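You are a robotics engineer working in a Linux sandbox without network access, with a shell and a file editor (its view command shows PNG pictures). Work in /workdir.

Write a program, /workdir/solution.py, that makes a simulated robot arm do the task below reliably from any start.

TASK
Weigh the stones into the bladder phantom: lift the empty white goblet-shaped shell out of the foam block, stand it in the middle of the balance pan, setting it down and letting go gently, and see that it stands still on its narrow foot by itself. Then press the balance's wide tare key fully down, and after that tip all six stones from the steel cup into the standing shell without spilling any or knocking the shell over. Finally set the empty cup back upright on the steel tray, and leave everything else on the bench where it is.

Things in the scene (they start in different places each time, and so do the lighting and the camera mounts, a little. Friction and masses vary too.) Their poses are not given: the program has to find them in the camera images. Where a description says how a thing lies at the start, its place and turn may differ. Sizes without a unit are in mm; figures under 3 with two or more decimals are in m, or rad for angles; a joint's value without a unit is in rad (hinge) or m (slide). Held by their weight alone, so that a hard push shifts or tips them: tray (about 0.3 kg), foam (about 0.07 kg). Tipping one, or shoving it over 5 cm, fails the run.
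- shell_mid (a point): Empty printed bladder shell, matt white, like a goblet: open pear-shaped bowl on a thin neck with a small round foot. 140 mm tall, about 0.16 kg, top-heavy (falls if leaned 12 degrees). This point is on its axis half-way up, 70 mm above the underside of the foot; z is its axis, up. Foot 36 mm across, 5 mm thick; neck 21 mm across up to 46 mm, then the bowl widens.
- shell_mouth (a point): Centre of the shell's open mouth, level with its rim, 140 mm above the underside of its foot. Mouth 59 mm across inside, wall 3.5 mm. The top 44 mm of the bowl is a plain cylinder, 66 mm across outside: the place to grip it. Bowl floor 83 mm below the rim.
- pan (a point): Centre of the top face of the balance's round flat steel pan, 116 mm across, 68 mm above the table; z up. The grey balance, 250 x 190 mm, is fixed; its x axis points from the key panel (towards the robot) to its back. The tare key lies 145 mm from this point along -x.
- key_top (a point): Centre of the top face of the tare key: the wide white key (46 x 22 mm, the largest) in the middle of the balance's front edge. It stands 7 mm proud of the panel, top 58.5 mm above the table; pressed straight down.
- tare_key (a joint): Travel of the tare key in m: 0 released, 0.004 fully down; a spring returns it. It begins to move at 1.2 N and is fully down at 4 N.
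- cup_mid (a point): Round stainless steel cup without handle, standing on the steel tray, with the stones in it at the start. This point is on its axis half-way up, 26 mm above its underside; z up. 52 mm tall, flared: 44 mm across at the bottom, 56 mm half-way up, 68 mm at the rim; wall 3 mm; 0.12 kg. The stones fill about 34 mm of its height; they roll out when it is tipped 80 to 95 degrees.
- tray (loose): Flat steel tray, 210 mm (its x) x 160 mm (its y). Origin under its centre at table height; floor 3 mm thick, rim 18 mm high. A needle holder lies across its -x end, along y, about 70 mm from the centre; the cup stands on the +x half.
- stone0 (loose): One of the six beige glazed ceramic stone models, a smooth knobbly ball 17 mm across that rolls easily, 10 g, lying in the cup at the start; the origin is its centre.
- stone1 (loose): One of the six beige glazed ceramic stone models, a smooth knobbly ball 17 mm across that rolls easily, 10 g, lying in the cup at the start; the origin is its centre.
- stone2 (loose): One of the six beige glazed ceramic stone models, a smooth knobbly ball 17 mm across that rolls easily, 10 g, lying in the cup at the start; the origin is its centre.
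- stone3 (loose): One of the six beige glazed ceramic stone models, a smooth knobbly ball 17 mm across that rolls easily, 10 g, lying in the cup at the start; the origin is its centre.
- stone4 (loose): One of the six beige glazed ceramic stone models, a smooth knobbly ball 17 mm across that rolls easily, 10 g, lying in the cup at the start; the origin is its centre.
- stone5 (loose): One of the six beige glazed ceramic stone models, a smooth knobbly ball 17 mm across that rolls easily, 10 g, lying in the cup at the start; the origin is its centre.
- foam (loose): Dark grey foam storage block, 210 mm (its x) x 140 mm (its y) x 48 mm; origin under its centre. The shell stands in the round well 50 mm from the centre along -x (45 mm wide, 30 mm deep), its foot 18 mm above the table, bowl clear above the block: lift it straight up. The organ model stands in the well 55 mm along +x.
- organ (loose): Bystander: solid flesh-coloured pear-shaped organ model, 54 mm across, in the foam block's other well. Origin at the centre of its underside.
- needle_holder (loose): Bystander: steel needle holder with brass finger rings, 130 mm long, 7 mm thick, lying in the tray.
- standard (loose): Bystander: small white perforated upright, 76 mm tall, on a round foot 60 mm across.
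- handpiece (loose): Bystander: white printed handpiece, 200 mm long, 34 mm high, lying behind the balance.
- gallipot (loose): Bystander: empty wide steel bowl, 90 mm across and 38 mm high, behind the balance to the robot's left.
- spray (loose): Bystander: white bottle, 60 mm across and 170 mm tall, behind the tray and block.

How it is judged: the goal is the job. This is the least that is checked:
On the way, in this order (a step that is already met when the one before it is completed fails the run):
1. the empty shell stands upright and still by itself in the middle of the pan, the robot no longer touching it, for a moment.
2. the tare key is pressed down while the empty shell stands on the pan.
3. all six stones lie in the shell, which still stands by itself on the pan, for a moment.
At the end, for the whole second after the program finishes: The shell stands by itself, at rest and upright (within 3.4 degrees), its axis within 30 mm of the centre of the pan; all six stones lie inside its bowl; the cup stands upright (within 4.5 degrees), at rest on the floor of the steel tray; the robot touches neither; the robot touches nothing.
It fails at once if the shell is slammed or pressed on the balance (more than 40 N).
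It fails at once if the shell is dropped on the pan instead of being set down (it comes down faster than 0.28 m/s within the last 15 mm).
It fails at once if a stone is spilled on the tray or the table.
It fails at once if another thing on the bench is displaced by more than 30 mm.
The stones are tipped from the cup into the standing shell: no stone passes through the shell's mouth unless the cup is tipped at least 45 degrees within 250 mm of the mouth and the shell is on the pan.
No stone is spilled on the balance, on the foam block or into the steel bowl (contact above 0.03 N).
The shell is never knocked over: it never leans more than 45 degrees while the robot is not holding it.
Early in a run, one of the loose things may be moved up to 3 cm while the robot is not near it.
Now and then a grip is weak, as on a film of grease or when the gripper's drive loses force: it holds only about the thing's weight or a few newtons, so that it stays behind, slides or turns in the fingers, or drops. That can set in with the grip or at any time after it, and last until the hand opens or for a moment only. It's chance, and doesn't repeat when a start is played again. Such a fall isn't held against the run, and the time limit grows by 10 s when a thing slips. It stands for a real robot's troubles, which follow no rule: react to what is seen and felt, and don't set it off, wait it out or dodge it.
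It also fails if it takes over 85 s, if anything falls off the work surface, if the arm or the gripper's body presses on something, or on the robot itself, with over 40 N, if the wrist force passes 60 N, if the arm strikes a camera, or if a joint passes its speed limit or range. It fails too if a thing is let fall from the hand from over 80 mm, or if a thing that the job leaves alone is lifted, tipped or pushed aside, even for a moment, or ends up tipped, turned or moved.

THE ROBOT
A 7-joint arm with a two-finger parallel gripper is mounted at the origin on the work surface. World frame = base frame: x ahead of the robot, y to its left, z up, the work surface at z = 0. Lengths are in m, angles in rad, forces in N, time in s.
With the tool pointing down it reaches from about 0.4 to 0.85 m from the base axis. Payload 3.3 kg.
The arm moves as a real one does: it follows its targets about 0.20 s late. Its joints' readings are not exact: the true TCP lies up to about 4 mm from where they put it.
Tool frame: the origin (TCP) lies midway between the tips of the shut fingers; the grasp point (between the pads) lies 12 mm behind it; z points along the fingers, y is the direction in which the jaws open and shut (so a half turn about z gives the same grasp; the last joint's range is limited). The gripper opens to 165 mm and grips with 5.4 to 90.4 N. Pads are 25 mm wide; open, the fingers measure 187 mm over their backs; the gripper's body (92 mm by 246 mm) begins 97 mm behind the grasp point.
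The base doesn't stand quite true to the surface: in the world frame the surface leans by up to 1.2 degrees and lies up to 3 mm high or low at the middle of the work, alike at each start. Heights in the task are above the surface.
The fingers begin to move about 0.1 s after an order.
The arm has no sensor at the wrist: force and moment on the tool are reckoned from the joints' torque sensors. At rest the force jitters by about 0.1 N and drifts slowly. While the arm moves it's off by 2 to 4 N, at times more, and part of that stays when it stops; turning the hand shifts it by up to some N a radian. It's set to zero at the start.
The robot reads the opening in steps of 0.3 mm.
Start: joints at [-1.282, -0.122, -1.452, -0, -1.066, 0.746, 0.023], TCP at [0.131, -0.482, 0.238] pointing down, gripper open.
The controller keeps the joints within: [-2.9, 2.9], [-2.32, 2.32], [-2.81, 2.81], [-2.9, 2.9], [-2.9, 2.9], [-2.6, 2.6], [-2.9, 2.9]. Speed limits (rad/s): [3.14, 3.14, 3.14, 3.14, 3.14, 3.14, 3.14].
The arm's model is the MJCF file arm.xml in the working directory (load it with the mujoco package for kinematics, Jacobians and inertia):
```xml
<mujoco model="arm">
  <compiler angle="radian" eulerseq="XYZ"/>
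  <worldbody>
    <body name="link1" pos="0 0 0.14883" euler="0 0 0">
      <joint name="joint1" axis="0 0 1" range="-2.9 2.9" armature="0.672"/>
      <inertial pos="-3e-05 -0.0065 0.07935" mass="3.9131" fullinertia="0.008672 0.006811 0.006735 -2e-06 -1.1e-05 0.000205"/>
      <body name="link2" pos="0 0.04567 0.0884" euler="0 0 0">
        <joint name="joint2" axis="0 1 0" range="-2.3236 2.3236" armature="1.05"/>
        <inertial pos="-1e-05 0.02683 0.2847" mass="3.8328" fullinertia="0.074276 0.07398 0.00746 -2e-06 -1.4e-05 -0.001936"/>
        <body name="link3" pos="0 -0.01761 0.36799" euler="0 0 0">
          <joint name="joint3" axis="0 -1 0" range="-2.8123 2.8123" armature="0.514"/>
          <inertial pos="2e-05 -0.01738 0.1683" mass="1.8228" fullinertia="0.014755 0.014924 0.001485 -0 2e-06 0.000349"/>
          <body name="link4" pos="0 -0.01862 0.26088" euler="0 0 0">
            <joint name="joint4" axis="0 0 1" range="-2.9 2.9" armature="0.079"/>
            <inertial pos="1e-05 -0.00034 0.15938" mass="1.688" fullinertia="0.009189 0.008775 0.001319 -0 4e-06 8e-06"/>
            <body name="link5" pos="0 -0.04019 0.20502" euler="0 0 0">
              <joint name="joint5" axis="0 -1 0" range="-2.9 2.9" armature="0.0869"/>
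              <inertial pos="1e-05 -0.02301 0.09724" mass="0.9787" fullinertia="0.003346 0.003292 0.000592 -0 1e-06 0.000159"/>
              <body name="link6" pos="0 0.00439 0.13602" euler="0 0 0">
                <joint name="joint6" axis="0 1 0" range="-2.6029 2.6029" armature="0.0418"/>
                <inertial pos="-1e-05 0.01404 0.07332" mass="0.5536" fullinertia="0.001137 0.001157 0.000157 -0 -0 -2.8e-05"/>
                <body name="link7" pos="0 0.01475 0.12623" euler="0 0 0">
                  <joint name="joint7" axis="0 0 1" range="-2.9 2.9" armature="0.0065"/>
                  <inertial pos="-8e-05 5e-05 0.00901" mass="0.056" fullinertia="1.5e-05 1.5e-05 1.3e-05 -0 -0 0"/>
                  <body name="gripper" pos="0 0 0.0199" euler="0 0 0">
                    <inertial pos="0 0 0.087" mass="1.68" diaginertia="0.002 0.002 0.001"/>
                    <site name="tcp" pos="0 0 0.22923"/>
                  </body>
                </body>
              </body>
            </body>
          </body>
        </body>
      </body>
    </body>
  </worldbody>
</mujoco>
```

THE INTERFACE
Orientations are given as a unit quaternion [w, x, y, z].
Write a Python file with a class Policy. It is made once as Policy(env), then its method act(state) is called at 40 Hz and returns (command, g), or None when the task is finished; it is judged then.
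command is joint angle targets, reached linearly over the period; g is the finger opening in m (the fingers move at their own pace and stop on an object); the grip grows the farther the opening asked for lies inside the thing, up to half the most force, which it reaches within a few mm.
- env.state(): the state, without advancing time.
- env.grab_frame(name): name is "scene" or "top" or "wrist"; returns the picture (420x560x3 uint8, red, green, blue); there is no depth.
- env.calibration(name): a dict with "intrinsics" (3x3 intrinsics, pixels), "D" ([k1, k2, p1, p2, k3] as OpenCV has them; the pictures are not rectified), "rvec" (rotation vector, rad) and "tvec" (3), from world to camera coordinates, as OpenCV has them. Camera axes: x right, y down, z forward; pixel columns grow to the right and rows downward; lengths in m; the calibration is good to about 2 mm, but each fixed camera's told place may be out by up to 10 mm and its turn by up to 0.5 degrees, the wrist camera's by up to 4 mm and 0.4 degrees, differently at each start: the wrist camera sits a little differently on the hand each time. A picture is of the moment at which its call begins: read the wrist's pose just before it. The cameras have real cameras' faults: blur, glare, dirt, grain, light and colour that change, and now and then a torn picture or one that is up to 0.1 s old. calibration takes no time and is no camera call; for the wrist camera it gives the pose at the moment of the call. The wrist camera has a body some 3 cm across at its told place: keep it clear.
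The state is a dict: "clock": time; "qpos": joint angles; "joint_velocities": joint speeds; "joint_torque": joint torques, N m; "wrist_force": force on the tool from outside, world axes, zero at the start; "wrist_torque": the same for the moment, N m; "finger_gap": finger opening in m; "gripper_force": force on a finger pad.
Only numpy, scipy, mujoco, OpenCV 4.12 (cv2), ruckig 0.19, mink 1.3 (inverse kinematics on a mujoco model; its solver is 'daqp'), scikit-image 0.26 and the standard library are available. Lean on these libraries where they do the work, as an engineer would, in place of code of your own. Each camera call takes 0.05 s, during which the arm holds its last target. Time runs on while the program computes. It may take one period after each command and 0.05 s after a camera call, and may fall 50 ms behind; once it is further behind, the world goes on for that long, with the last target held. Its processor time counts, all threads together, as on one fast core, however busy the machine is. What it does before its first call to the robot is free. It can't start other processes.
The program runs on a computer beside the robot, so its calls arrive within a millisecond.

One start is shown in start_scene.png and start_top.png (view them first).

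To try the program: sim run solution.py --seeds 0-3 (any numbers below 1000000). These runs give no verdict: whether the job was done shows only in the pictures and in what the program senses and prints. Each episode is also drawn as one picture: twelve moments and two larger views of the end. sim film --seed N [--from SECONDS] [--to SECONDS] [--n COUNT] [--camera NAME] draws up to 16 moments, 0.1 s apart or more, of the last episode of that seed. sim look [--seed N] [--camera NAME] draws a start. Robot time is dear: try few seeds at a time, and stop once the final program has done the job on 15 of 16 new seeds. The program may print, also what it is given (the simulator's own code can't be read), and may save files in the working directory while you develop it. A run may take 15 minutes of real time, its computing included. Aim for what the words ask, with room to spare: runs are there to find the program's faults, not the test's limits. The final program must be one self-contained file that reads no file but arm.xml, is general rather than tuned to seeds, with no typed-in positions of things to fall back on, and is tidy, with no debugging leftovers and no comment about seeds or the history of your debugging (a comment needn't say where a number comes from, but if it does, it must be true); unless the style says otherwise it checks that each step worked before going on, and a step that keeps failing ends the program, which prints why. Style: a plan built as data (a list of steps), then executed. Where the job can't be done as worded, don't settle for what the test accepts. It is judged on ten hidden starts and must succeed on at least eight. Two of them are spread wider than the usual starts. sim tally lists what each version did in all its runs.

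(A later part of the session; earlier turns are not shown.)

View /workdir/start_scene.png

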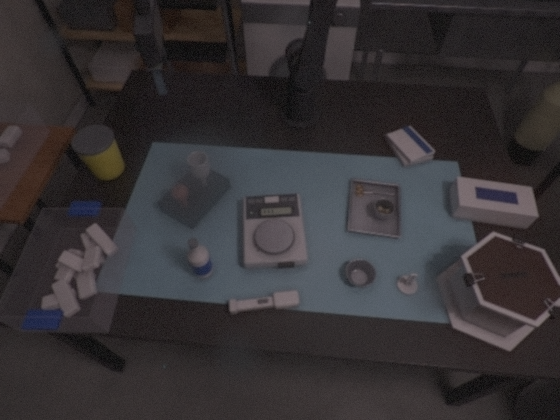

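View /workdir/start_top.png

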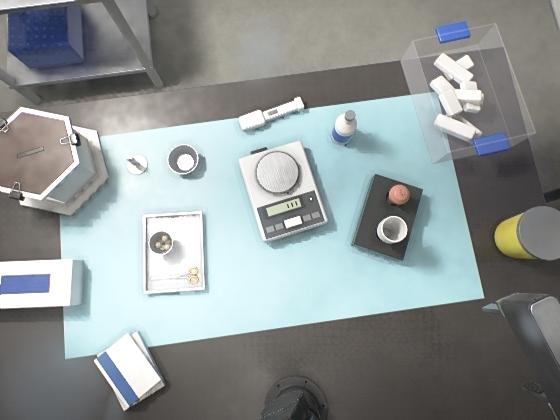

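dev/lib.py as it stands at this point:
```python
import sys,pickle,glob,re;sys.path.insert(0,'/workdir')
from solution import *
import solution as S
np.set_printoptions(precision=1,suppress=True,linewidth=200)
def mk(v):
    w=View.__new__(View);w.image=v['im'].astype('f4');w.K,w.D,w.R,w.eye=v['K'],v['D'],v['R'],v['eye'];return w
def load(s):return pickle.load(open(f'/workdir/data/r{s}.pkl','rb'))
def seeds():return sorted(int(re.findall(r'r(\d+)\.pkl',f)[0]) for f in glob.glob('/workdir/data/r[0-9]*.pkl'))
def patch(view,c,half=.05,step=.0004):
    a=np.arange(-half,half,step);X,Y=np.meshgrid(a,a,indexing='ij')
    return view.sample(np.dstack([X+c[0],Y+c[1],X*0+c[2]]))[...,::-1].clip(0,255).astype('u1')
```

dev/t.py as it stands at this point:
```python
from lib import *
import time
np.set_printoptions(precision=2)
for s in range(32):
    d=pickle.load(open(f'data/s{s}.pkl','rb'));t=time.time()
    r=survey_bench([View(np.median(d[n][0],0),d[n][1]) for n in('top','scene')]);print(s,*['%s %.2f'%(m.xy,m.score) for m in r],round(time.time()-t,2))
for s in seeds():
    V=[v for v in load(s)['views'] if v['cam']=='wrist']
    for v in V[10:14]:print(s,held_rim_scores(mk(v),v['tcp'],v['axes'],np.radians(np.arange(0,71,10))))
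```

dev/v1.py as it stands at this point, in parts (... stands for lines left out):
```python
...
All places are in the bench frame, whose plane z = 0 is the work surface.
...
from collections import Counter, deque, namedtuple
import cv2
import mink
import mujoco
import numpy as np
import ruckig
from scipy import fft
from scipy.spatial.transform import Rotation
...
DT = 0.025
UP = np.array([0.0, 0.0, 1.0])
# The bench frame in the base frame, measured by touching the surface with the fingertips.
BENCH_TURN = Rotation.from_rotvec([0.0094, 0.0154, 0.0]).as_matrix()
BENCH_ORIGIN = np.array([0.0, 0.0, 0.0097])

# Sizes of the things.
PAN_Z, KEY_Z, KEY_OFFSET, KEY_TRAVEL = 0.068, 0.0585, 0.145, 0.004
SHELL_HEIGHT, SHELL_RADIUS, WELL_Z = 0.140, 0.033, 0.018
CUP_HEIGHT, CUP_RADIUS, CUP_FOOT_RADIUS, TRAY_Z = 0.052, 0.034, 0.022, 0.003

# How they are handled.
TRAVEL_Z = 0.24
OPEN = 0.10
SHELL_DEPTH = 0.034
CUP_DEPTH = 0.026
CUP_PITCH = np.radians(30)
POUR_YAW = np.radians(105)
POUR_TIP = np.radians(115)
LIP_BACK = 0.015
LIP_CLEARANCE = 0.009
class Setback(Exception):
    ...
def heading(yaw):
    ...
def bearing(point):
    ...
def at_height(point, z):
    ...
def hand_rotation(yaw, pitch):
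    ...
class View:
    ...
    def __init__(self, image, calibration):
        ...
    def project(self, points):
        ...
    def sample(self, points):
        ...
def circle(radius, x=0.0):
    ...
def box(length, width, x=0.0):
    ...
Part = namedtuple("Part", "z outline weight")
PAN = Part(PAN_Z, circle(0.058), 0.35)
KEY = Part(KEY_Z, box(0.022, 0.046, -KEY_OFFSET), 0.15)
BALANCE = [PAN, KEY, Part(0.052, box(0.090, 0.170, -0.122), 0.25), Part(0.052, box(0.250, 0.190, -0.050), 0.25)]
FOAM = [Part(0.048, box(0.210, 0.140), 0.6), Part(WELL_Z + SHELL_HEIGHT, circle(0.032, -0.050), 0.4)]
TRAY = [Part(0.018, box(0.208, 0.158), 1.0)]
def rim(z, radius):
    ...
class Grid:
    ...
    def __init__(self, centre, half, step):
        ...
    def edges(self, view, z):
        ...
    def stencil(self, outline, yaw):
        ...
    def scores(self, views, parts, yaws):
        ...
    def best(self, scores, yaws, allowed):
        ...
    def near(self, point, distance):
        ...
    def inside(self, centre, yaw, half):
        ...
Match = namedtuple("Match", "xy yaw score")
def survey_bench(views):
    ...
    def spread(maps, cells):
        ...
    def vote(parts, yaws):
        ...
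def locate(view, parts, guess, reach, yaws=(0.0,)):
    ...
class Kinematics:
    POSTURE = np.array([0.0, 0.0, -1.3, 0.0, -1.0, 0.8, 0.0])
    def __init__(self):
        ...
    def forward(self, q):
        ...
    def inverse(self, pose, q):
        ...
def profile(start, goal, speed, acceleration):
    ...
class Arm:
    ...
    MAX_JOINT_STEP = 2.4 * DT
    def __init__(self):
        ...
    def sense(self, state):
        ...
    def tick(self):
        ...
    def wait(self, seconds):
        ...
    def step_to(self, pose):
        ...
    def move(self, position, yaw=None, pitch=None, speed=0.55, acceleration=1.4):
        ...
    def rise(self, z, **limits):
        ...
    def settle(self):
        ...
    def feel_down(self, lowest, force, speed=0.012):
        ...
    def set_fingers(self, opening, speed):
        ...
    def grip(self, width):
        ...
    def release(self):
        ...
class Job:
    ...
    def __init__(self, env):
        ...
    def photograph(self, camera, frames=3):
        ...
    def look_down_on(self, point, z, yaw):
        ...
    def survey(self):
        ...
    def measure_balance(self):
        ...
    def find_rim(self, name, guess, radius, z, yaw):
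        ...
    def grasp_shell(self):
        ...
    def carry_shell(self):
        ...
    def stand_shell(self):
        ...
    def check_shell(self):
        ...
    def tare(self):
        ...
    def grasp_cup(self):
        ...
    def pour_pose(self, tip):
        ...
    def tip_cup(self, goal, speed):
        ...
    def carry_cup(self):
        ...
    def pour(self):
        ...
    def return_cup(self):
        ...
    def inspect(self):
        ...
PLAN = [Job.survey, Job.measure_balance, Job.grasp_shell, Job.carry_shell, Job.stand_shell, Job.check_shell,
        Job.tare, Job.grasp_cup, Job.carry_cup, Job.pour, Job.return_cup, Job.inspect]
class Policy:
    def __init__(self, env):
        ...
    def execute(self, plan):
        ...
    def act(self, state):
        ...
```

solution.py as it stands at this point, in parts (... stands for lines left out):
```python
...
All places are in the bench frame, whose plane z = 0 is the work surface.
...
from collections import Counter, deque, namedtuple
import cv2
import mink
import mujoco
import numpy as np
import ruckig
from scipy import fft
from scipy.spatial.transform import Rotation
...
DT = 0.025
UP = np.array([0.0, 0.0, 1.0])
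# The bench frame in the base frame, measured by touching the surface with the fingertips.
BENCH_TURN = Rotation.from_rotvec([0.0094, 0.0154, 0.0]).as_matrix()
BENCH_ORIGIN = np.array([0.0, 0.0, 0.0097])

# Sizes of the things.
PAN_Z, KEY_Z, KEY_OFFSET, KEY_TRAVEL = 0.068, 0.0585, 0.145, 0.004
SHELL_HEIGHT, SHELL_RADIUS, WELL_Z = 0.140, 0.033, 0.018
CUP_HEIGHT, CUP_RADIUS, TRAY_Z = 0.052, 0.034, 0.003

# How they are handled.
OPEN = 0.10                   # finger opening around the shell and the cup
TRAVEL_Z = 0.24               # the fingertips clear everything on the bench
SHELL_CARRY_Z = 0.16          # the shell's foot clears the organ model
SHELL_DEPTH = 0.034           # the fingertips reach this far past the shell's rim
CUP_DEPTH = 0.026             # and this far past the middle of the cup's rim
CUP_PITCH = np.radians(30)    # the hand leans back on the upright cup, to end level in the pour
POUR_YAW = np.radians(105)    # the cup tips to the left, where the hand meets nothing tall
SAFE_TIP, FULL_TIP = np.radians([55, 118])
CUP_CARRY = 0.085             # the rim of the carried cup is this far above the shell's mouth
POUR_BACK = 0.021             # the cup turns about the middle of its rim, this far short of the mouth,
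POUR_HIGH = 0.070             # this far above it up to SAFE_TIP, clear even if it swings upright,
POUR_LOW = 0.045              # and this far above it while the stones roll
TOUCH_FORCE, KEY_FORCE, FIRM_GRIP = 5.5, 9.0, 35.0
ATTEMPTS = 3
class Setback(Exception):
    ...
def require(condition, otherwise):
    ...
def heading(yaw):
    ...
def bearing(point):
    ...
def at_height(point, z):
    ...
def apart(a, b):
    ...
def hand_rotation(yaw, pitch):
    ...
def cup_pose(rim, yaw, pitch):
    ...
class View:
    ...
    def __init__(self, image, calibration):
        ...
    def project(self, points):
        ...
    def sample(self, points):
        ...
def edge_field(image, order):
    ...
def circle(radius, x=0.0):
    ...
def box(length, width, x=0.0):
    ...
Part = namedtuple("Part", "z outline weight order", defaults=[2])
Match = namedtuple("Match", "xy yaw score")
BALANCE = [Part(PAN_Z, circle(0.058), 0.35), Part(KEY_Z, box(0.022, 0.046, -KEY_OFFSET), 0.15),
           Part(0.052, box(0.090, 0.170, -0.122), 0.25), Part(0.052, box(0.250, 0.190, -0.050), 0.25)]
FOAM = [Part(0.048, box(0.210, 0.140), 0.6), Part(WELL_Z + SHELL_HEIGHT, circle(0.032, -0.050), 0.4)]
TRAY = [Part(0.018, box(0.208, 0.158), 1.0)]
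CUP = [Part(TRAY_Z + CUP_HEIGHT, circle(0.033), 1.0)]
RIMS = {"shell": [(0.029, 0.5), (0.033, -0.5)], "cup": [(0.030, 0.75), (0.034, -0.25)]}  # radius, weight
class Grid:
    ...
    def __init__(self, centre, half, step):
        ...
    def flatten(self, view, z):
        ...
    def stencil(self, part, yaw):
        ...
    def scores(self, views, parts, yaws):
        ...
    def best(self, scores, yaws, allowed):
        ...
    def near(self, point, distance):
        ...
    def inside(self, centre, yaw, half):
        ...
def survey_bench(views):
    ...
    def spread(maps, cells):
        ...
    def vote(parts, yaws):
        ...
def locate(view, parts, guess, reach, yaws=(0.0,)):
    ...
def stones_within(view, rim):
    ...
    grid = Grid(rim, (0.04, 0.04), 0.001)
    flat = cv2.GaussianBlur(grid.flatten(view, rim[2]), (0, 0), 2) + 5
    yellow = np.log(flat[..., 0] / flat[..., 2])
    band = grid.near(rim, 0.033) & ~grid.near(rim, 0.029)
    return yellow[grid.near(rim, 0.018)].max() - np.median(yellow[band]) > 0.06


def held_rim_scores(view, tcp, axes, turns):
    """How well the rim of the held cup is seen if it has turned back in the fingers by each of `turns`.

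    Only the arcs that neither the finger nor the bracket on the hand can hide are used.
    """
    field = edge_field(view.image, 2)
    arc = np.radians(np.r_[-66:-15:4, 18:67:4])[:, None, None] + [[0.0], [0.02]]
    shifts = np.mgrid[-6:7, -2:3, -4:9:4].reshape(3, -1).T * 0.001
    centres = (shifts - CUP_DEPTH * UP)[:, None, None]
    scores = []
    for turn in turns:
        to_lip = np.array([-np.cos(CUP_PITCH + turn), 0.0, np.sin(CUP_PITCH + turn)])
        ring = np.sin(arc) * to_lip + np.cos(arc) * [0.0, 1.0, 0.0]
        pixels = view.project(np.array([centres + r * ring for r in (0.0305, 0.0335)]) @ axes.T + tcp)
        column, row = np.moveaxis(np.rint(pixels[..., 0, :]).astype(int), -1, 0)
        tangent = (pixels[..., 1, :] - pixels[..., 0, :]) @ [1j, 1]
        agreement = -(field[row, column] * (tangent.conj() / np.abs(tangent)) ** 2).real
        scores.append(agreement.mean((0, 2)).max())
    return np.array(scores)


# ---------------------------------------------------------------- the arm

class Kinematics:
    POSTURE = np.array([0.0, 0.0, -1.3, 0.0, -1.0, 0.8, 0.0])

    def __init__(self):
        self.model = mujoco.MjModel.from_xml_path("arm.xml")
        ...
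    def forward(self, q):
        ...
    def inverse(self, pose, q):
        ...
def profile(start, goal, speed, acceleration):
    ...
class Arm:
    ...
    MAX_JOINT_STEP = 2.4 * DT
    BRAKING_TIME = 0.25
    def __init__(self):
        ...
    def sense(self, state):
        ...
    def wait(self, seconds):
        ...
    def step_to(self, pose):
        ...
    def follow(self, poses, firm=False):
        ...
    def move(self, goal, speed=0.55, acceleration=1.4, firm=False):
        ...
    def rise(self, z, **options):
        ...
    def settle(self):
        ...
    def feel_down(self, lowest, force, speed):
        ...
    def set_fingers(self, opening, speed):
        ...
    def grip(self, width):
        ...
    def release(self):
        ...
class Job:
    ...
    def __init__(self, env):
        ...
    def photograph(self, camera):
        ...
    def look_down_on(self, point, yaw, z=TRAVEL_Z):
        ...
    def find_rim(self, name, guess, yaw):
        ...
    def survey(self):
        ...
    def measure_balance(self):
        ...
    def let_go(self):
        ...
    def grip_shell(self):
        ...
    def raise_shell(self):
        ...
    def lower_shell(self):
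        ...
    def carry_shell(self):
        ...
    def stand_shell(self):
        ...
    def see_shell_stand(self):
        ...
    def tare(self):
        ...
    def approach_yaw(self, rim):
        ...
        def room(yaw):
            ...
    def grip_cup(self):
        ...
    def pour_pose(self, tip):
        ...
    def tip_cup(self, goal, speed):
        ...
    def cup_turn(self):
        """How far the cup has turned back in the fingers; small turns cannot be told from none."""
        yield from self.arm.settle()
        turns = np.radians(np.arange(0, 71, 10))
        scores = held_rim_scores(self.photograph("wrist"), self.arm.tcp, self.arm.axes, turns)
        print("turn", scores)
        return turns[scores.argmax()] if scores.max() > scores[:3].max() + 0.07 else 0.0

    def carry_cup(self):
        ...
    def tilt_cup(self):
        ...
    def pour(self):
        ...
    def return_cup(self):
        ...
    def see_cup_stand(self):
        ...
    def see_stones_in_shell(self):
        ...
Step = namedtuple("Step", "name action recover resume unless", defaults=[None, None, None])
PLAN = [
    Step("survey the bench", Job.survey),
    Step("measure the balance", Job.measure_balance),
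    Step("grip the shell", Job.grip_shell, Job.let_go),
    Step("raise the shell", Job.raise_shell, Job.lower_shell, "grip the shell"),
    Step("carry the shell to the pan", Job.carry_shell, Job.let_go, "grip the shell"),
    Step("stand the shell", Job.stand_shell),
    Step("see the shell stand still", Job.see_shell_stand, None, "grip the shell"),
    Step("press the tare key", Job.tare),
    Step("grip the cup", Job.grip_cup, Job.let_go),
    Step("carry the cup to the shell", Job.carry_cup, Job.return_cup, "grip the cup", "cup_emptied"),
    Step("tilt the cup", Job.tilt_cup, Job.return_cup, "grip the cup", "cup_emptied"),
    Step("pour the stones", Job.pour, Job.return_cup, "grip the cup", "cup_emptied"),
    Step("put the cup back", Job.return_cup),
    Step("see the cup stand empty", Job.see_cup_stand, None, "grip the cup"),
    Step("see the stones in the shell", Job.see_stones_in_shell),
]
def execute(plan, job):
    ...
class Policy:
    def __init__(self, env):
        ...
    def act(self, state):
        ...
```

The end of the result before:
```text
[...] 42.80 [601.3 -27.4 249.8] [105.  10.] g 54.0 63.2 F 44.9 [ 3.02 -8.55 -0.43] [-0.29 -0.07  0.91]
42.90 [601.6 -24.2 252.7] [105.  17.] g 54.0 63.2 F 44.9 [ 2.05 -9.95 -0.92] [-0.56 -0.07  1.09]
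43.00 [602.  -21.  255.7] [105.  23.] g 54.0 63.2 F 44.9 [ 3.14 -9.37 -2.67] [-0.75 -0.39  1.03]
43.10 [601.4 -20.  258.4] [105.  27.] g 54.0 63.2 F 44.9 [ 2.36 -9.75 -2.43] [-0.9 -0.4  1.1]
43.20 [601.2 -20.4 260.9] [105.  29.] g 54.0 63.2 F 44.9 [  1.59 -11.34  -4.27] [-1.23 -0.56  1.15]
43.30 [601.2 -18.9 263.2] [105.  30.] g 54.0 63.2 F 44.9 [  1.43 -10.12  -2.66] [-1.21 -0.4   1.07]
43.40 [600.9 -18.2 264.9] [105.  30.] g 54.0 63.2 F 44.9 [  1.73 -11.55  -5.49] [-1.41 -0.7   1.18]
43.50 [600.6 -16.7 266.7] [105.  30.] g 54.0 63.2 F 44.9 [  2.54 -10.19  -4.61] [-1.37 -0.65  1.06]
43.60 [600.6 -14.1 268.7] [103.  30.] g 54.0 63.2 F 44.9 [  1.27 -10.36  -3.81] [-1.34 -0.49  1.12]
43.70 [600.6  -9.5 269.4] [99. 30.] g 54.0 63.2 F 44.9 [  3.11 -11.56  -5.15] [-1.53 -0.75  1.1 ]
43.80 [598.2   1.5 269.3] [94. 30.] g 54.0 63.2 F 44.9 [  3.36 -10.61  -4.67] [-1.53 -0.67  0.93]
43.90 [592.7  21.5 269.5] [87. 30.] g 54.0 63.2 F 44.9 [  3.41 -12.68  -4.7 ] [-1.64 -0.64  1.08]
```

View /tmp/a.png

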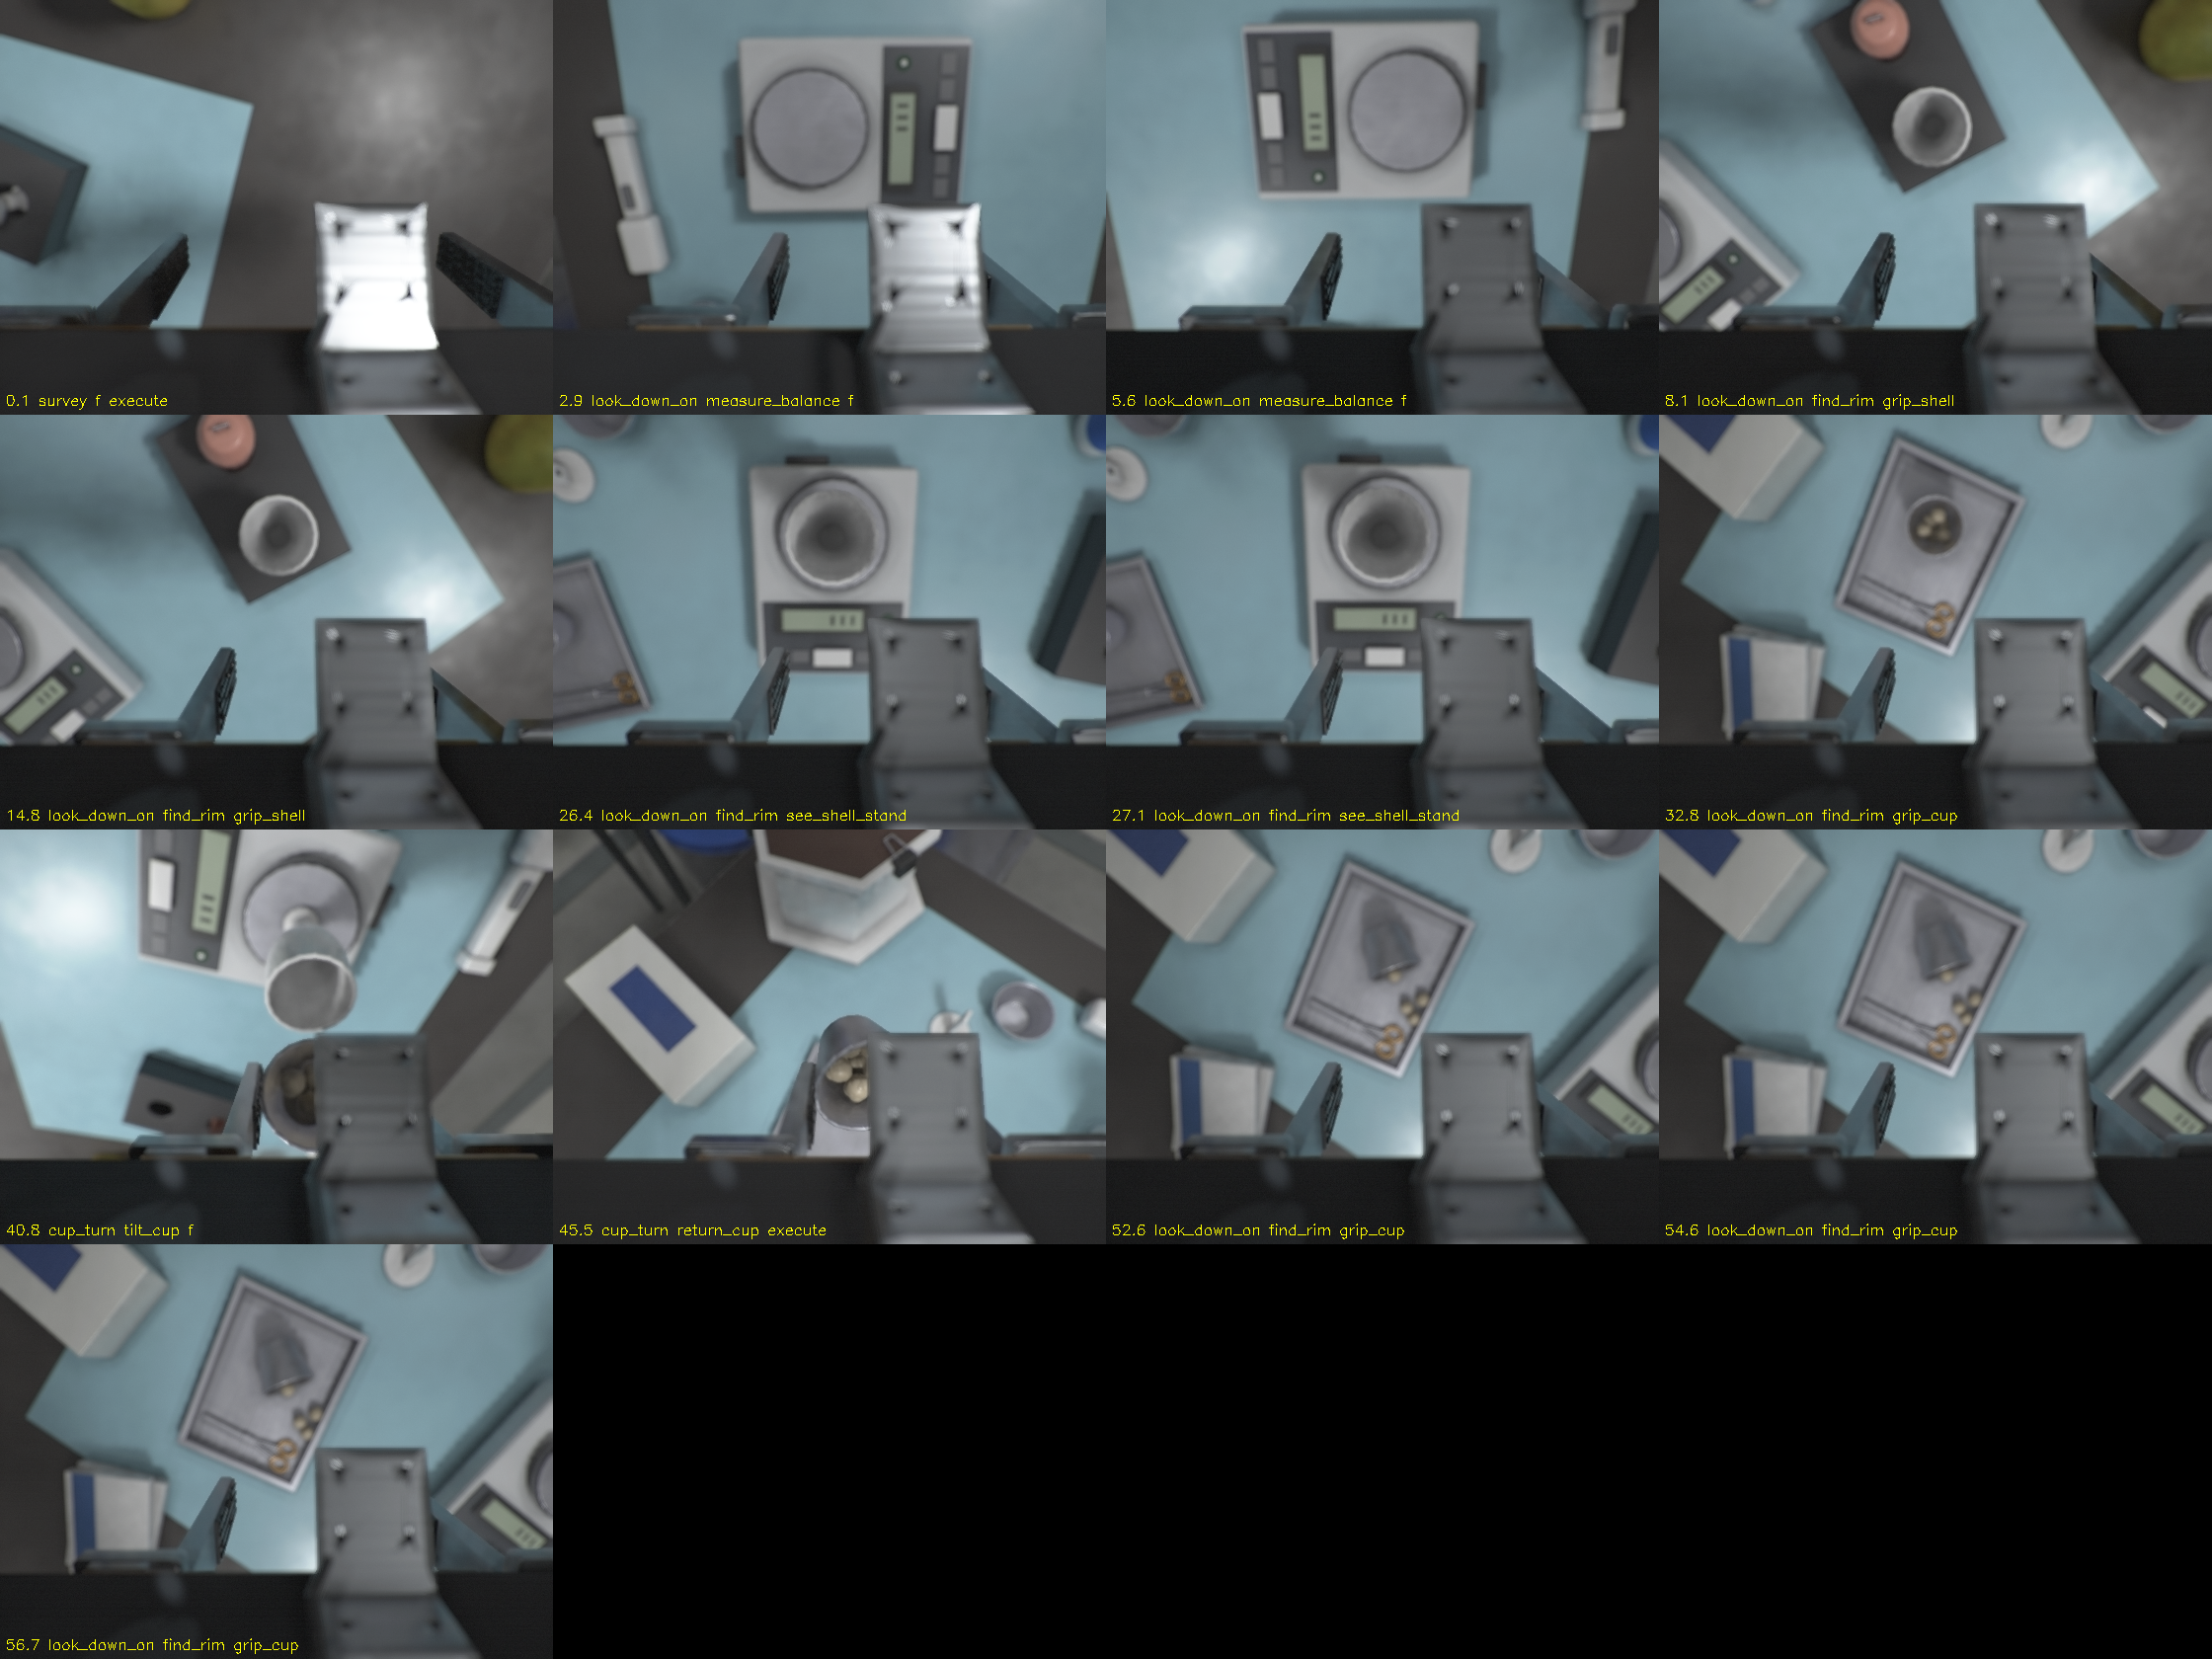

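```bash
cd /workdir; python - <<'E'
s=open('solution.py').read()
a=s.index('def held_rim_scores');b=s.index('# ---------------------------------------------------------------- the arm')
s=s[:a]+'''def held_cup_scores(view, tcp, axes, turns):
    """How well the held cup is seen if it has turned back in the fingers by each of `turns`.

    Only arcs that the finger and the bracket on the hand leave in sight are used: two of the
    rim and, once the turn is large, the one of the foot that then shows beyond the lip.
    """
    field = edge_field(view.image, 2)
    centres = np.mgrid[-8:9, -2:3, -4:13:4].reshape(3, -1).T * 0.001 - CUP_DEPTH * UP

    def agreement(turn, depth, radius, degrees):
        to_lip, to_foot = Rotation.from_euler("y", CUP_PITCH + turn).apply([[-1, 0, 0], [0, 0, 1]])
        arc = np.radians(degrees)[:, None, None] + [[0.0], [0.02]]
        points = depth * to_foot + radius * (np.sin(arc) * to_lip + np.cos(arc) * [0.0, 1.0, 0.0])
        pixels = view.project((centres[:, None, None] + points) @ axes.T + tcp)
        column, row = np.rint(pixels[:, :, 0].T).astype(int)
        tangent = ((pixels[:, :, 1] - pixels[:, :, 0]) @ [1j, 1]).T
        return -(field[row, column] * (tangent.conj() / np.abs(tangent)) ** 2).real.mean(0)

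    scores = []
    for turn in turns:
        arcs = [agreement(turn, 0.0, radius, np.r_[-66:-15:4, 18:67:4]) for radius in (0.0305, 0.0335)]
        if turn > np.radians(35):
            arcs.append(agreement(turn, CUP_HEIGHT, CUP_FOOT_RADIUS, np.r_[30:111:5]))
        scores.append(np.mean(arcs, 0).max())
    return np.array(scores)


'''+s[b:]
s=s.replace("held_rim_scores","held_cup_scores").replace("CUP_HEIGHT, CUP_RADIUS, TRAY_Z = 0.052, 0.034, 0.003","CUP_HEIGHT, CUP_RADIUS, CUP_FOOT_RADIUS, TRAY_Z = 0.052, 0.034, 0.022, 0.003")
open('solution.py','w').write(s)
E
cat > dev/t.py <<'E'
from lib import *
import time
np.set_printoptions(precision=2)
for s in seeds():
    V=[v for v in load(s)['views'] if v['cam']=='wrist']
    for v in (V[11:14] if s<11 else [v for v in V if 'cup_turn' in v['who']]):
        t=time.time();sc=held_cup_scores(mk(v),v['tcp'],v['axes'],np.radians(np.arange(0,81,10)));print(s,round(v['t']),sc,'%.2f'%(sc[3:].max()-sc[:3].max()),'%.2f'%(sc[4:].max()-sc[:4].max()),round(time.time()-t,2))
E
python dev/t.py
```

```text
0 31 [0.56 0.51 0.46 0.44 0.27 0.28 0.26 0.17 0.18] -0.12 -0.28 0.09
0 33 [0.64 0.61 0.51 0.46 0.28 0.2  0.21 0.1  0.2 ] -0.17 -0.36 0.08
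0 39 [0.5  0.48 0.43 0.42 0.26 0.21 0.19 0.13 0.15] -0.08 -0.24 0.08
1 31 [0.52 0.5  0.41 0.38 0.12 0.17 0.09 0.03 0.04] -0.14 -0.35 0.08
1 34 [0.62 0.6  0.49 0.44 0.16 0.15 0.1  0.13 0.04] -0.17 -0.45 0.08
1 39 [0.4  0.42 0.41 0.39 0.2  0.17 0.12 0.05 0.13] -0.03 -0.22 0.07
2 31 [0.57 0.59 0.48 0.41 0.18 0.17 0.16 0.09 0.03] -0.18 -0.41 0.07
2 33 [0.59 0.56 0.43 0.43 0.17 0.25 0.16 0.09 0.04] -0.15 -0.34 0.07
2 39 [ 0.44  0.45  0.41  0.44  0.17  0.17  0.15  0.06 -0.01] -0.01 -0.28 0.07
3 31 [0.64 0.58 0.48 0.51 0.25 0.24 0.24 0.14 0.03] -0.13 -0.39 0.07
3 34 [0.6  0.55 0.46 0.46 0.22 0.2  0.17 0.14 0.07] -0.13 -0.37 0.07
3 39 [0.51 0.46 0.41 0.41 0.22 0.27 0.17 0.07 0.1 ] -0.10 -0.24 0.07
4 31 [ 0.38  0.39  0.36  0.35  0.23  0.23  0.18  0.1  -0.05] -0.05 -0.16 0.07
4 33 [ 0.46  0.45  0.43  0.4   0.21  0.21  0.16  0.09 -0.12] -0.06 -0.25 0.07
4 39 [ 0.43  0.43  0.36  0.4   0.22  0.21  0.2   0.07 -0.06] -0.03 -0.21 0.07
5 32 [0.47 0.46 0.39 0.44 0.26 0.32 0.22 0.14 0.07] -0.03 -0.15 0.08
5 34 [0.54 0.52 0.56 0.48 0.24 0.23 0.23 0.19 0.01] -0.08 -0.32 0.08
5 39 [0.44 0.43 0.46 0.42 0.27 0.24 0.17 0.06 0.02] -0.05 -0.20 0.07
10 31 [0.49 0.49 0.41 0.38 0.19 0.16 0.11 0.08 0.12] -0.11 -0.31 0.08
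10 33 [0.57 0.58 0.49 0.46 0.17 0.16 0.09 0.12 0.04] -0.12 -0.41 0.08
10 39 [0.4  0.4  0.35 0.33 0.19 0.16 0.12 0.01 0.08] -0.07 -0.21 0.08
11 33 [0.47 0.46 0.47 0.49 0.17 0.17 0.19 0.06 0.05] 0.02 -0.30 0.08
11 43 [0.43 0.41 0.37 0.39 0.2  0.23 0.17 0.09 0.1 ] -0.04 -0.20 0.08
12 33 [0.43 0.41 0.37 0.39 0.18 0.13 0.16 0.08 0.09] -0.05 -0.25 0.07
12 43 [0.54 0.49 0.4  0.42 0.17 0.15 0.18 0.08 0.09] -0.12 -0.36 0.07
13 33 [0.61 0.57 0.56 0.6  0.26 0.3  0.17 0.18 0.11] -0.01 -0.30 0.07
13 43 [0.62 0.55 0.47 0.47 0.28 0.29 0.25 0.11 0.18] -0.15 -0.34 0.07
14 47 [0.47 0.44 0.4  0.36 0.23 0.2  0.19 0.11 0.08] -0.11 -0.24 0.07
14 56 [0.62 0.58 0.45 0.4  0.21 0.21 0.24 0.14 0.12] -0.23 -0.39 0.07
15 34 [0.43 0.4  0.37 0.38 0.15 0.12 0.13 0.09 0.02] -0.05 -0.28 0.07
15 43 [ 0.48  0.44  0.4   0.39  0.18  0.13  0.1  -0.02 -0.01] -0.09 -0.29 0.07
16 34 [ 0.46  0.46  0.4   0.44  0.19  0.16  0.11  0.02 -0.01] -0.02 -0.27 0.07
16 43 [0.5  0.5  0.42 0.42 0.2  0.15 0.19 0.14 0.11] -0.07 -0.30 0.07
17 34 [ 0.64  0.6   0.53  0.53  0.28  0.25  0.24  0.08 -0.02] -0.11 -0.37 0.07
17 44 [0.5  0.49 0.39 0.43 0.22 0.19 0.17 0.07 0.09] -0.07 -0.28 0.07
18 34 [0.56 0.5  0.48 0.46 0.24 0.18 0.19 0.11 0.08] -0.11 -0.32 0.07
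18 44 [0.49 0.45 0.37 0.41 0.21 0.2  0.15 0.13 0.03] -0.08 -0.29 0.07
19 41 [0.45 0.51 0.62 0.69 0.24 0.21 0.16 0.11 0.08] 0.07 -0.45 0.07
19 45 [0.56 0.49 0.44 0.49 0.24 0.16 0.12 0.11 0.04] -0.07 -0.32 0.07
19 60 [0.44 0.44 0.43 0.47 0.14 0.12 0.09 0.05 0.02] 0.03 -0.33 0.07
19 69 [0.45 0.42 0.36 0.37 0.18 0.14 0.17 0.05 0.13] -0.08 -0.28 0.07
20 41 [0.43 0.43 0.42 0.41 0.22 0.19 0.15 0.07 0.01] -0.02 -0.22 0.07
20 46 [0.35 0.4  0.41 0.45 0.32 0.32 0.3  0.3  0.26] 0.04 -0.12 0.07
```

```bash
cd /workdir; cat > dev/t.py <<'E'
from lib import *
o=[]
for s,t in [(20,45.5),(19,41.1),(20,40.8)]:
  v=[v for v in load(s)['views'] if abs(v['t']-t)<.2][0];row=[]
  for turn in np.radians([0,30,45,60]):
    im=cv2.resize(cv2.normalize(v['im'][160:340,240:380,::-1].copy(),None,0,330,cv2.NORM_MINMAX),None,fx=3.5,fy=3.5,interpolation=cv2.INTER_CUBIC)
    to_lip, to_foot = Rotation.from_euler("y", CUP_PITCH + turn).apply([[-1, 0, 0], [0, 0, 1]])
    for d,r,c in[(0,.034,(0,0,255)),(.052,.022,(0,255,0))]:
        a=np.radians(np.arange(0,360,10))[:,None];p=-CUP_DEPTH*UP+d*to_foot+r*(np.sin(a)*to_lip+np.cos(a)*[0,1,0])
        for u in (mk(v).project(p@v['axes'].T+v['tcp'])-[240,160]+.5)*3.5:cv2.circle(im,tuple(u.astype(int)),2,c,-1)
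    row.append(im)
  o.append(np.hstack(row))
cv2.imwrite('/tmp/a.png',np.vstack(o))
E
python dev/t.py
```

View /tmp/a.png

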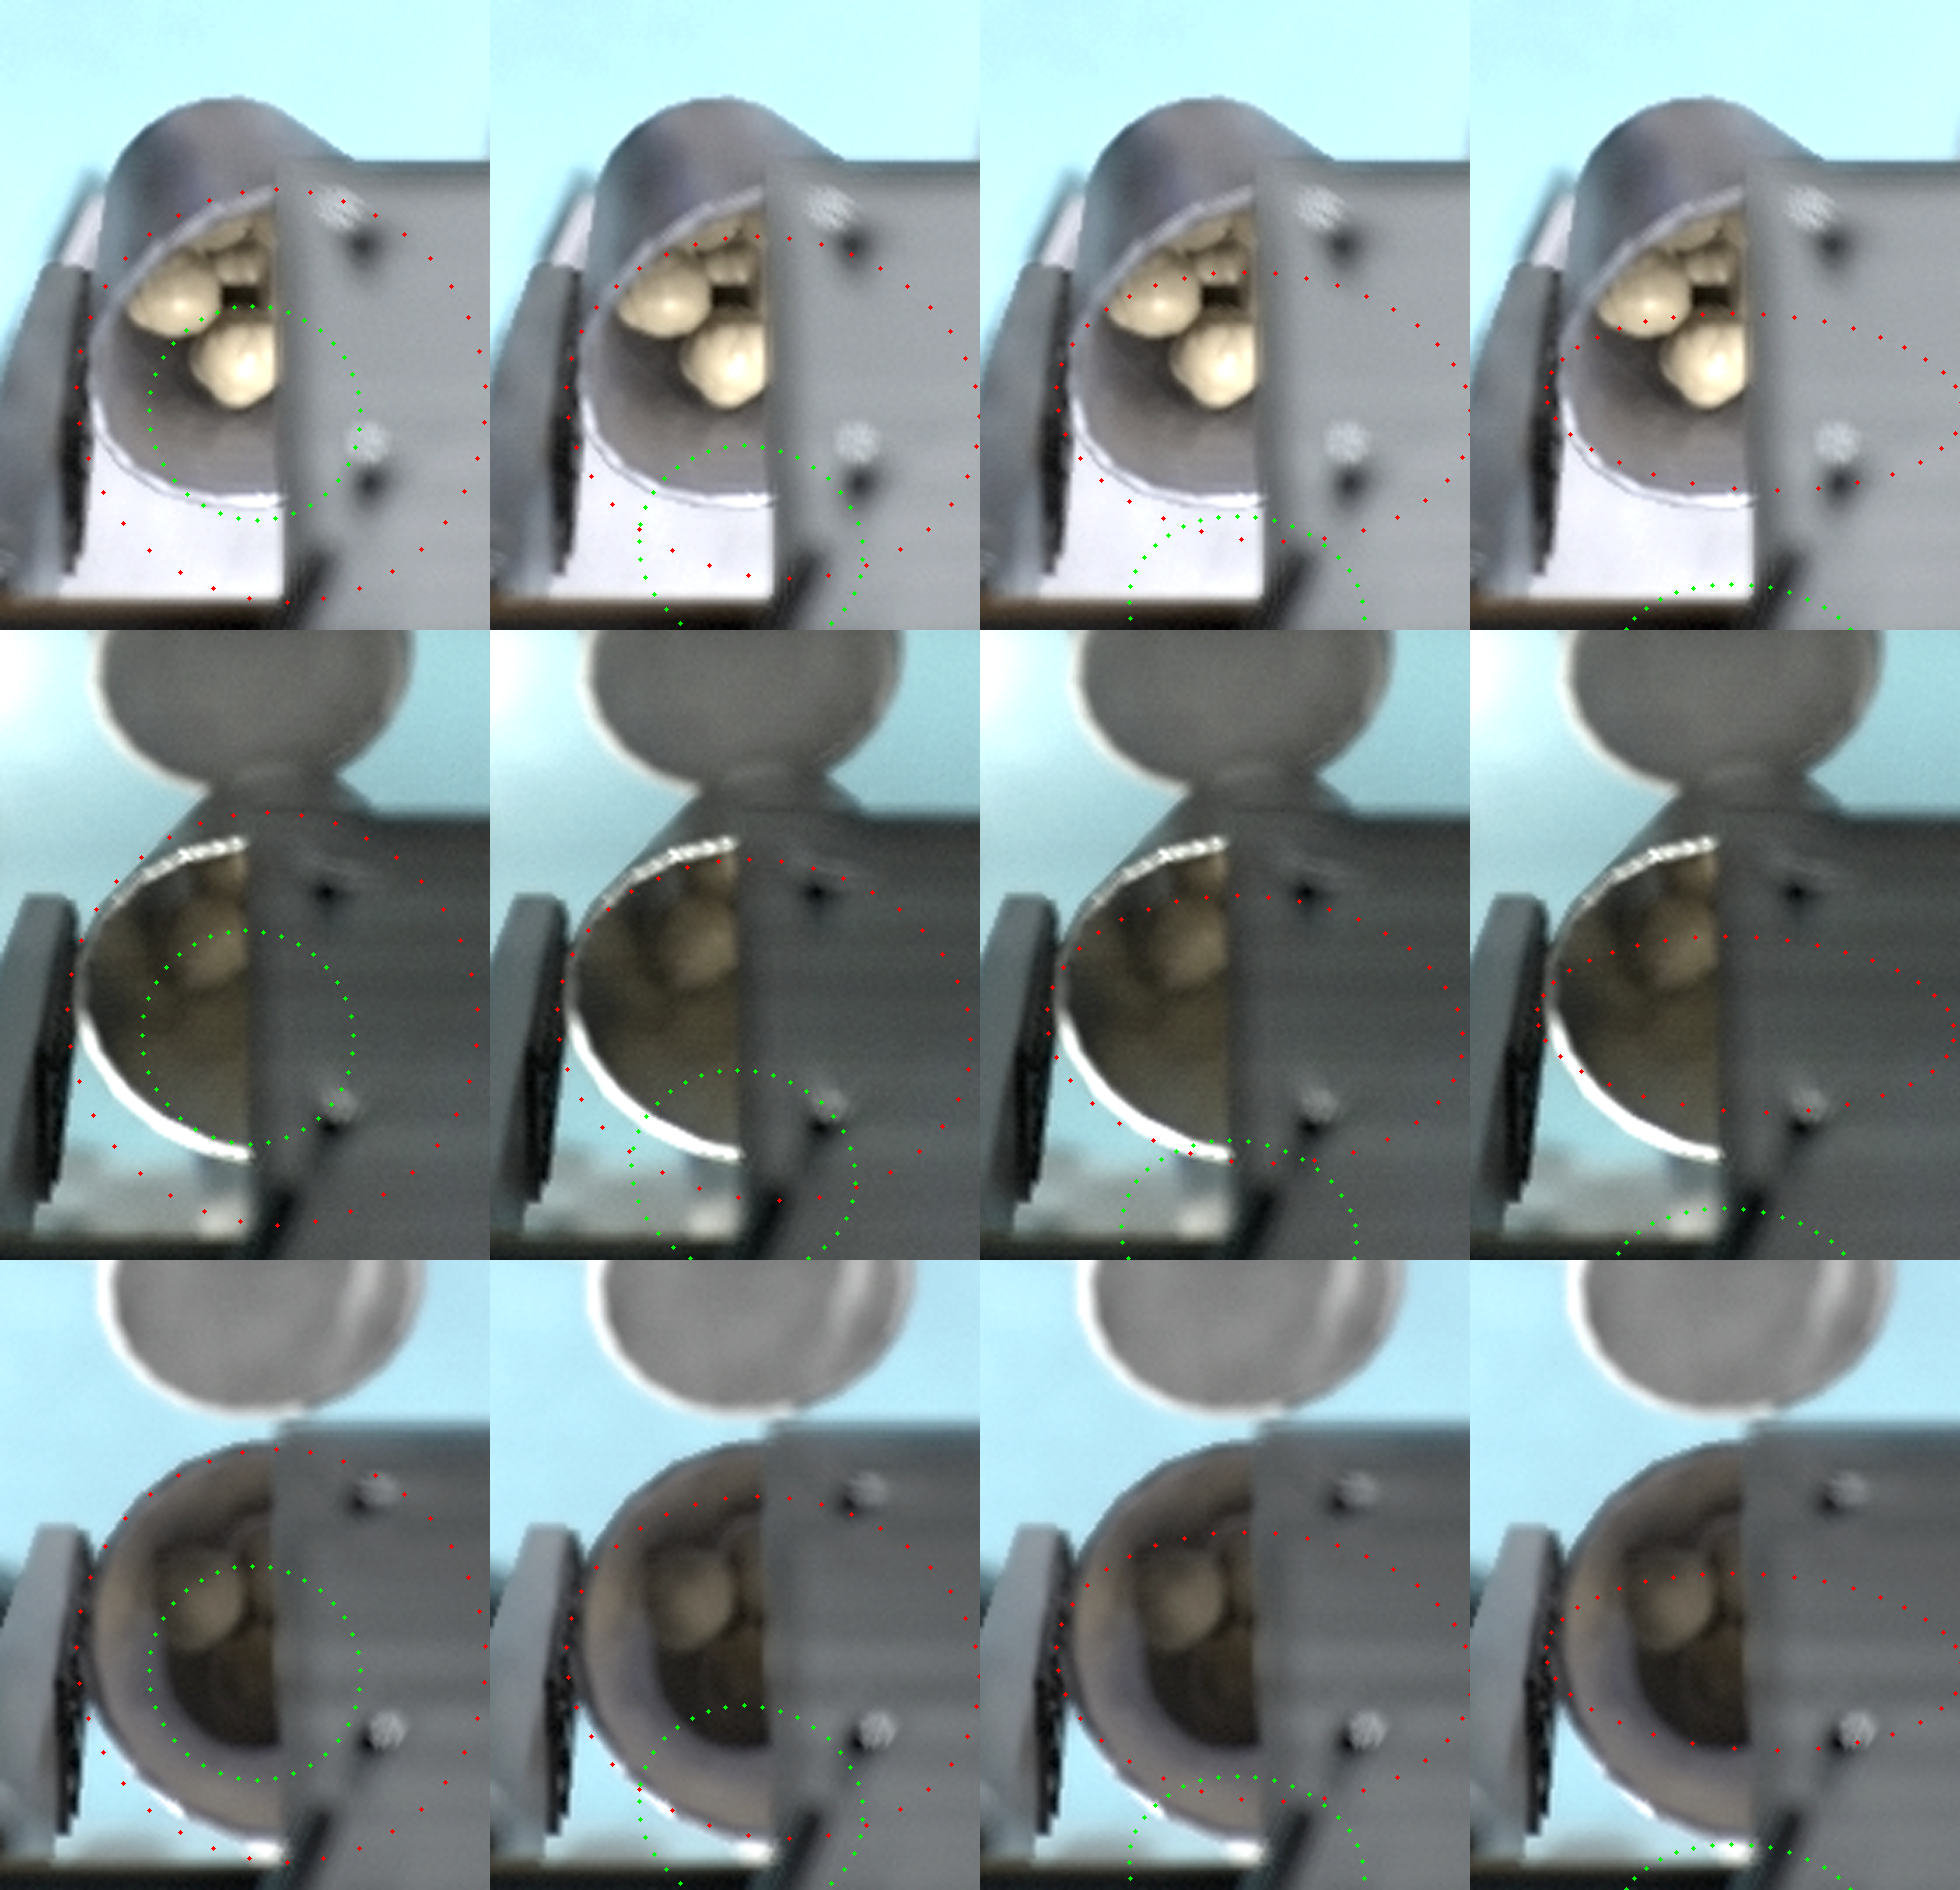

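```bash
cd /workdir; sed -i 's/from_euler("y", CUP_PITCH + turn)/from_euler("y", CUP_PITCH - turn)/' solution.py
cat > dev/t.py <<'E'
from lib import *
import time
np.set_printoptions(precision=2)
for s in seeds():
    V=[v for v in load(s)['views'] if v['cam']=='wrist']
    for v in (V[11:14] if s<11 else [v for v in V if 'cup_turn' in v['who']]):
        t=time.time();sc=held_cup_scores(mk(v),v['tcp'],v['axes'],np.radians(np.arange(0,81,10)));print(s,round(v['t']),sc,'%.2f'%(sc[3:].max()-sc[:3].max()),'%.2f'%(sc[4:].max()-sc[:4].max()),round(time.time()-t,2))
E
python dev/t.py
```

```text
0 31 [0.56 0.58 0.5  0.45 0.39 0.51 0.42 0.3  0.16] -0.08 -0.08 0.08
0 33 [0.64 0.61 0.61 0.54 0.32 0.37 0.3  0.39 0.28] -0.10 -0.25 0.07
0 39 [0.5  0.51 0.49 0.43 0.44 0.35 0.29 0.18 0.04] -0.07 -0.07 0.07
1 31 [0.52 0.5  0.48 0.38 0.43 0.34 0.33 0.27 0.16] -0.09 -0.09 0.07
1 34 [0.62 0.64 0.6  0.47 0.45 0.29 0.38 0.22 0.15] -0.16 -0.19 0.07
1 39 [ 0.4   0.42  0.4   0.37  0.4   0.24  0.16  0.12 -0.06] -0.02 -0.02 0.07
2 31 [0.57 0.56 0.54 0.51 0.43 0.38 0.36 0.25 0.21] -0.06 -0.13 0.07
2 33 [0.59 0.6  0.6  0.44 0.38 0.25 0.18 0.15 0.08] -0.15 -0.22 0.07
2 39 [ 0.44  0.45  0.42  0.44  0.45  0.25  0.15  0.07 -0.03] 0.01 0.01 0.07
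3 31 [0.64 0.62 0.58 0.5  0.42 0.36 0.38 0.35 0.22] -0.14 -0.22 0.07
3 34 [0.6  0.6  0.57 0.43 0.38 0.3  0.15 0.08 0.08] -0.16 -0.22 0.07
3 39 [ 0.51  0.5   0.48  0.42  0.36  0.25  0.12  0.04 -0.07] -0.09 -0.15 0.07
4 31 [0.38 0.38 0.41 0.39 0.25 0.26 0.32 0.3  0.22] -0.02 -0.08 0.07
4 33 [0.46 0.5  0.49 0.46 0.33 0.29 0.22 0.15 0.07] -0.03 -0.17 0.07
4 39 [ 0.43  0.45  0.44  0.38  0.3   0.21  0.09  0.02 -0.1 ] -0.07 -0.15 0.07
5 32 [0.47 0.46 0.48 0.4  0.43 0.32 0.29 0.29 0.26] -0.05 -0.05 0.07
5 34 [0.54 0.54 0.54 0.48 0.39 0.37 0.3  0.2  0.14] -0.06 -0.15 0.07
5 39 [0.44 0.46 0.44 0.35 0.39 0.25 0.19 0.09 0.02] -0.07 -0.07 0.07
10 31 [0.49 0.49 0.47 0.39 0.43 0.32 0.37 0.31 0.19] -0.06 -0.06 0.07
10 33 [0.57 0.58 0.56 0.51 0.45 0.43 0.24 0.25 0.23] -0.07 -0.13 0.07
10 39 [ 0.4   0.39  0.39  0.34  0.35  0.17  0.08  0.05 -0.09] -0.05 -0.05 0.07
11 33 [0.47 0.48 0.47 0.43 0.43 0.33 0.19 0.11 0.03] -0.05 -0.05 0.08
11 43 [0.43 0.41 0.4  0.37 0.41 0.22 0.17 0.16 0.02] -0.02 -0.02 0.07
12 33 [0.43 0.44 0.42 0.38 0.32 0.29 0.22 0.14 0.12] -0.05 -0.11 0.07
12 43 [0.54 0.51 0.51 0.42 0.29 0.29 0.21 0.11 0.03] -0.12 -0.24 0.07
13 33 [0.61 0.61 0.57 0.45 0.33 0.33 0.27 0.21 0.14] -0.16 -0.28 0.07
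13 43 [0.62 0.62 0.59 0.46 0.37 0.27 0.21 0.15 0.1 ] -0.16 -0.25 0.07
14 47 [0.47 0.46 0.45 0.39 0.29 0.2  0.16 0.12 0.03] -0.08 -0.18 0.08
14 56 [0.62 0.59 0.59 0.48 0.27 0.2  0.24 0.14 0.08] -0.14 -0.35 0.07
15 34 [0.43 0.43 0.41 0.35 0.32 0.22 0.17 0.18 0.11] -0.08 -0.11 0.07
15 43 [ 0.48  0.5   0.45  0.37  0.35  0.31  0.17  0.13 -0.01] -0.12 -0.15 0.08
16 34 [0.46 0.48 0.47 0.38 0.38 0.26 0.13 0.08 0.04] -0.09 -0.10 0.07
16 43 [0.5  0.49 0.48 0.4  0.37 0.26 0.18 0.13 0.07] -0.10 -0.13 0.07
17 34 [0.64 0.62 0.6  0.52 0.37 0.41 0.4  0.34 0.32] -0.12 -0.23 0.07
17 44 [0.5  0.51 0.5  0.4  0.47 0.25 0.23 0.18 0.09] -0.04 -0.04 0.07
18 34 [0.56 0.56 0.54 0.48 0.43 0.26 0.23 0.07 0.02] -0.08 -0.13 0.07
18 44 [0.49 0.49 0.52 0.43 0.46 0.27 0.22 0.16 0.03] -0.06 -0.06 0.07
19 41 [0.45 0.44 0.52 0.59 0.43 0.32 0.28 0.27 0.16] 0.08 -0.16 0.07
19 45 [0.56 0.57 0.54 0.48 0.44 0.3  0.23 0.15 0.26] -0.09 -0.14 0.07
19 60 [0.44 0.45 0.45 0.37 0.32 0.25 0.22 0.17 0.12] -0.08 -0.13 0.07
19 69 [0.45 0.46 0.44 0.36 0.3  0.26 0.24 0.17 0.22] -0.10 -0.16 0.07
20 41 [0.43 0.43 0.44 0.4  0.42 0.29 0.21 0.14 0.09] -0.01 -0.01 0.07
20 46 [0.35 0.35 0.36 0.42 0.33 0.39 0.35 0.26 0.15] 0.06 -0.03 0.07
```

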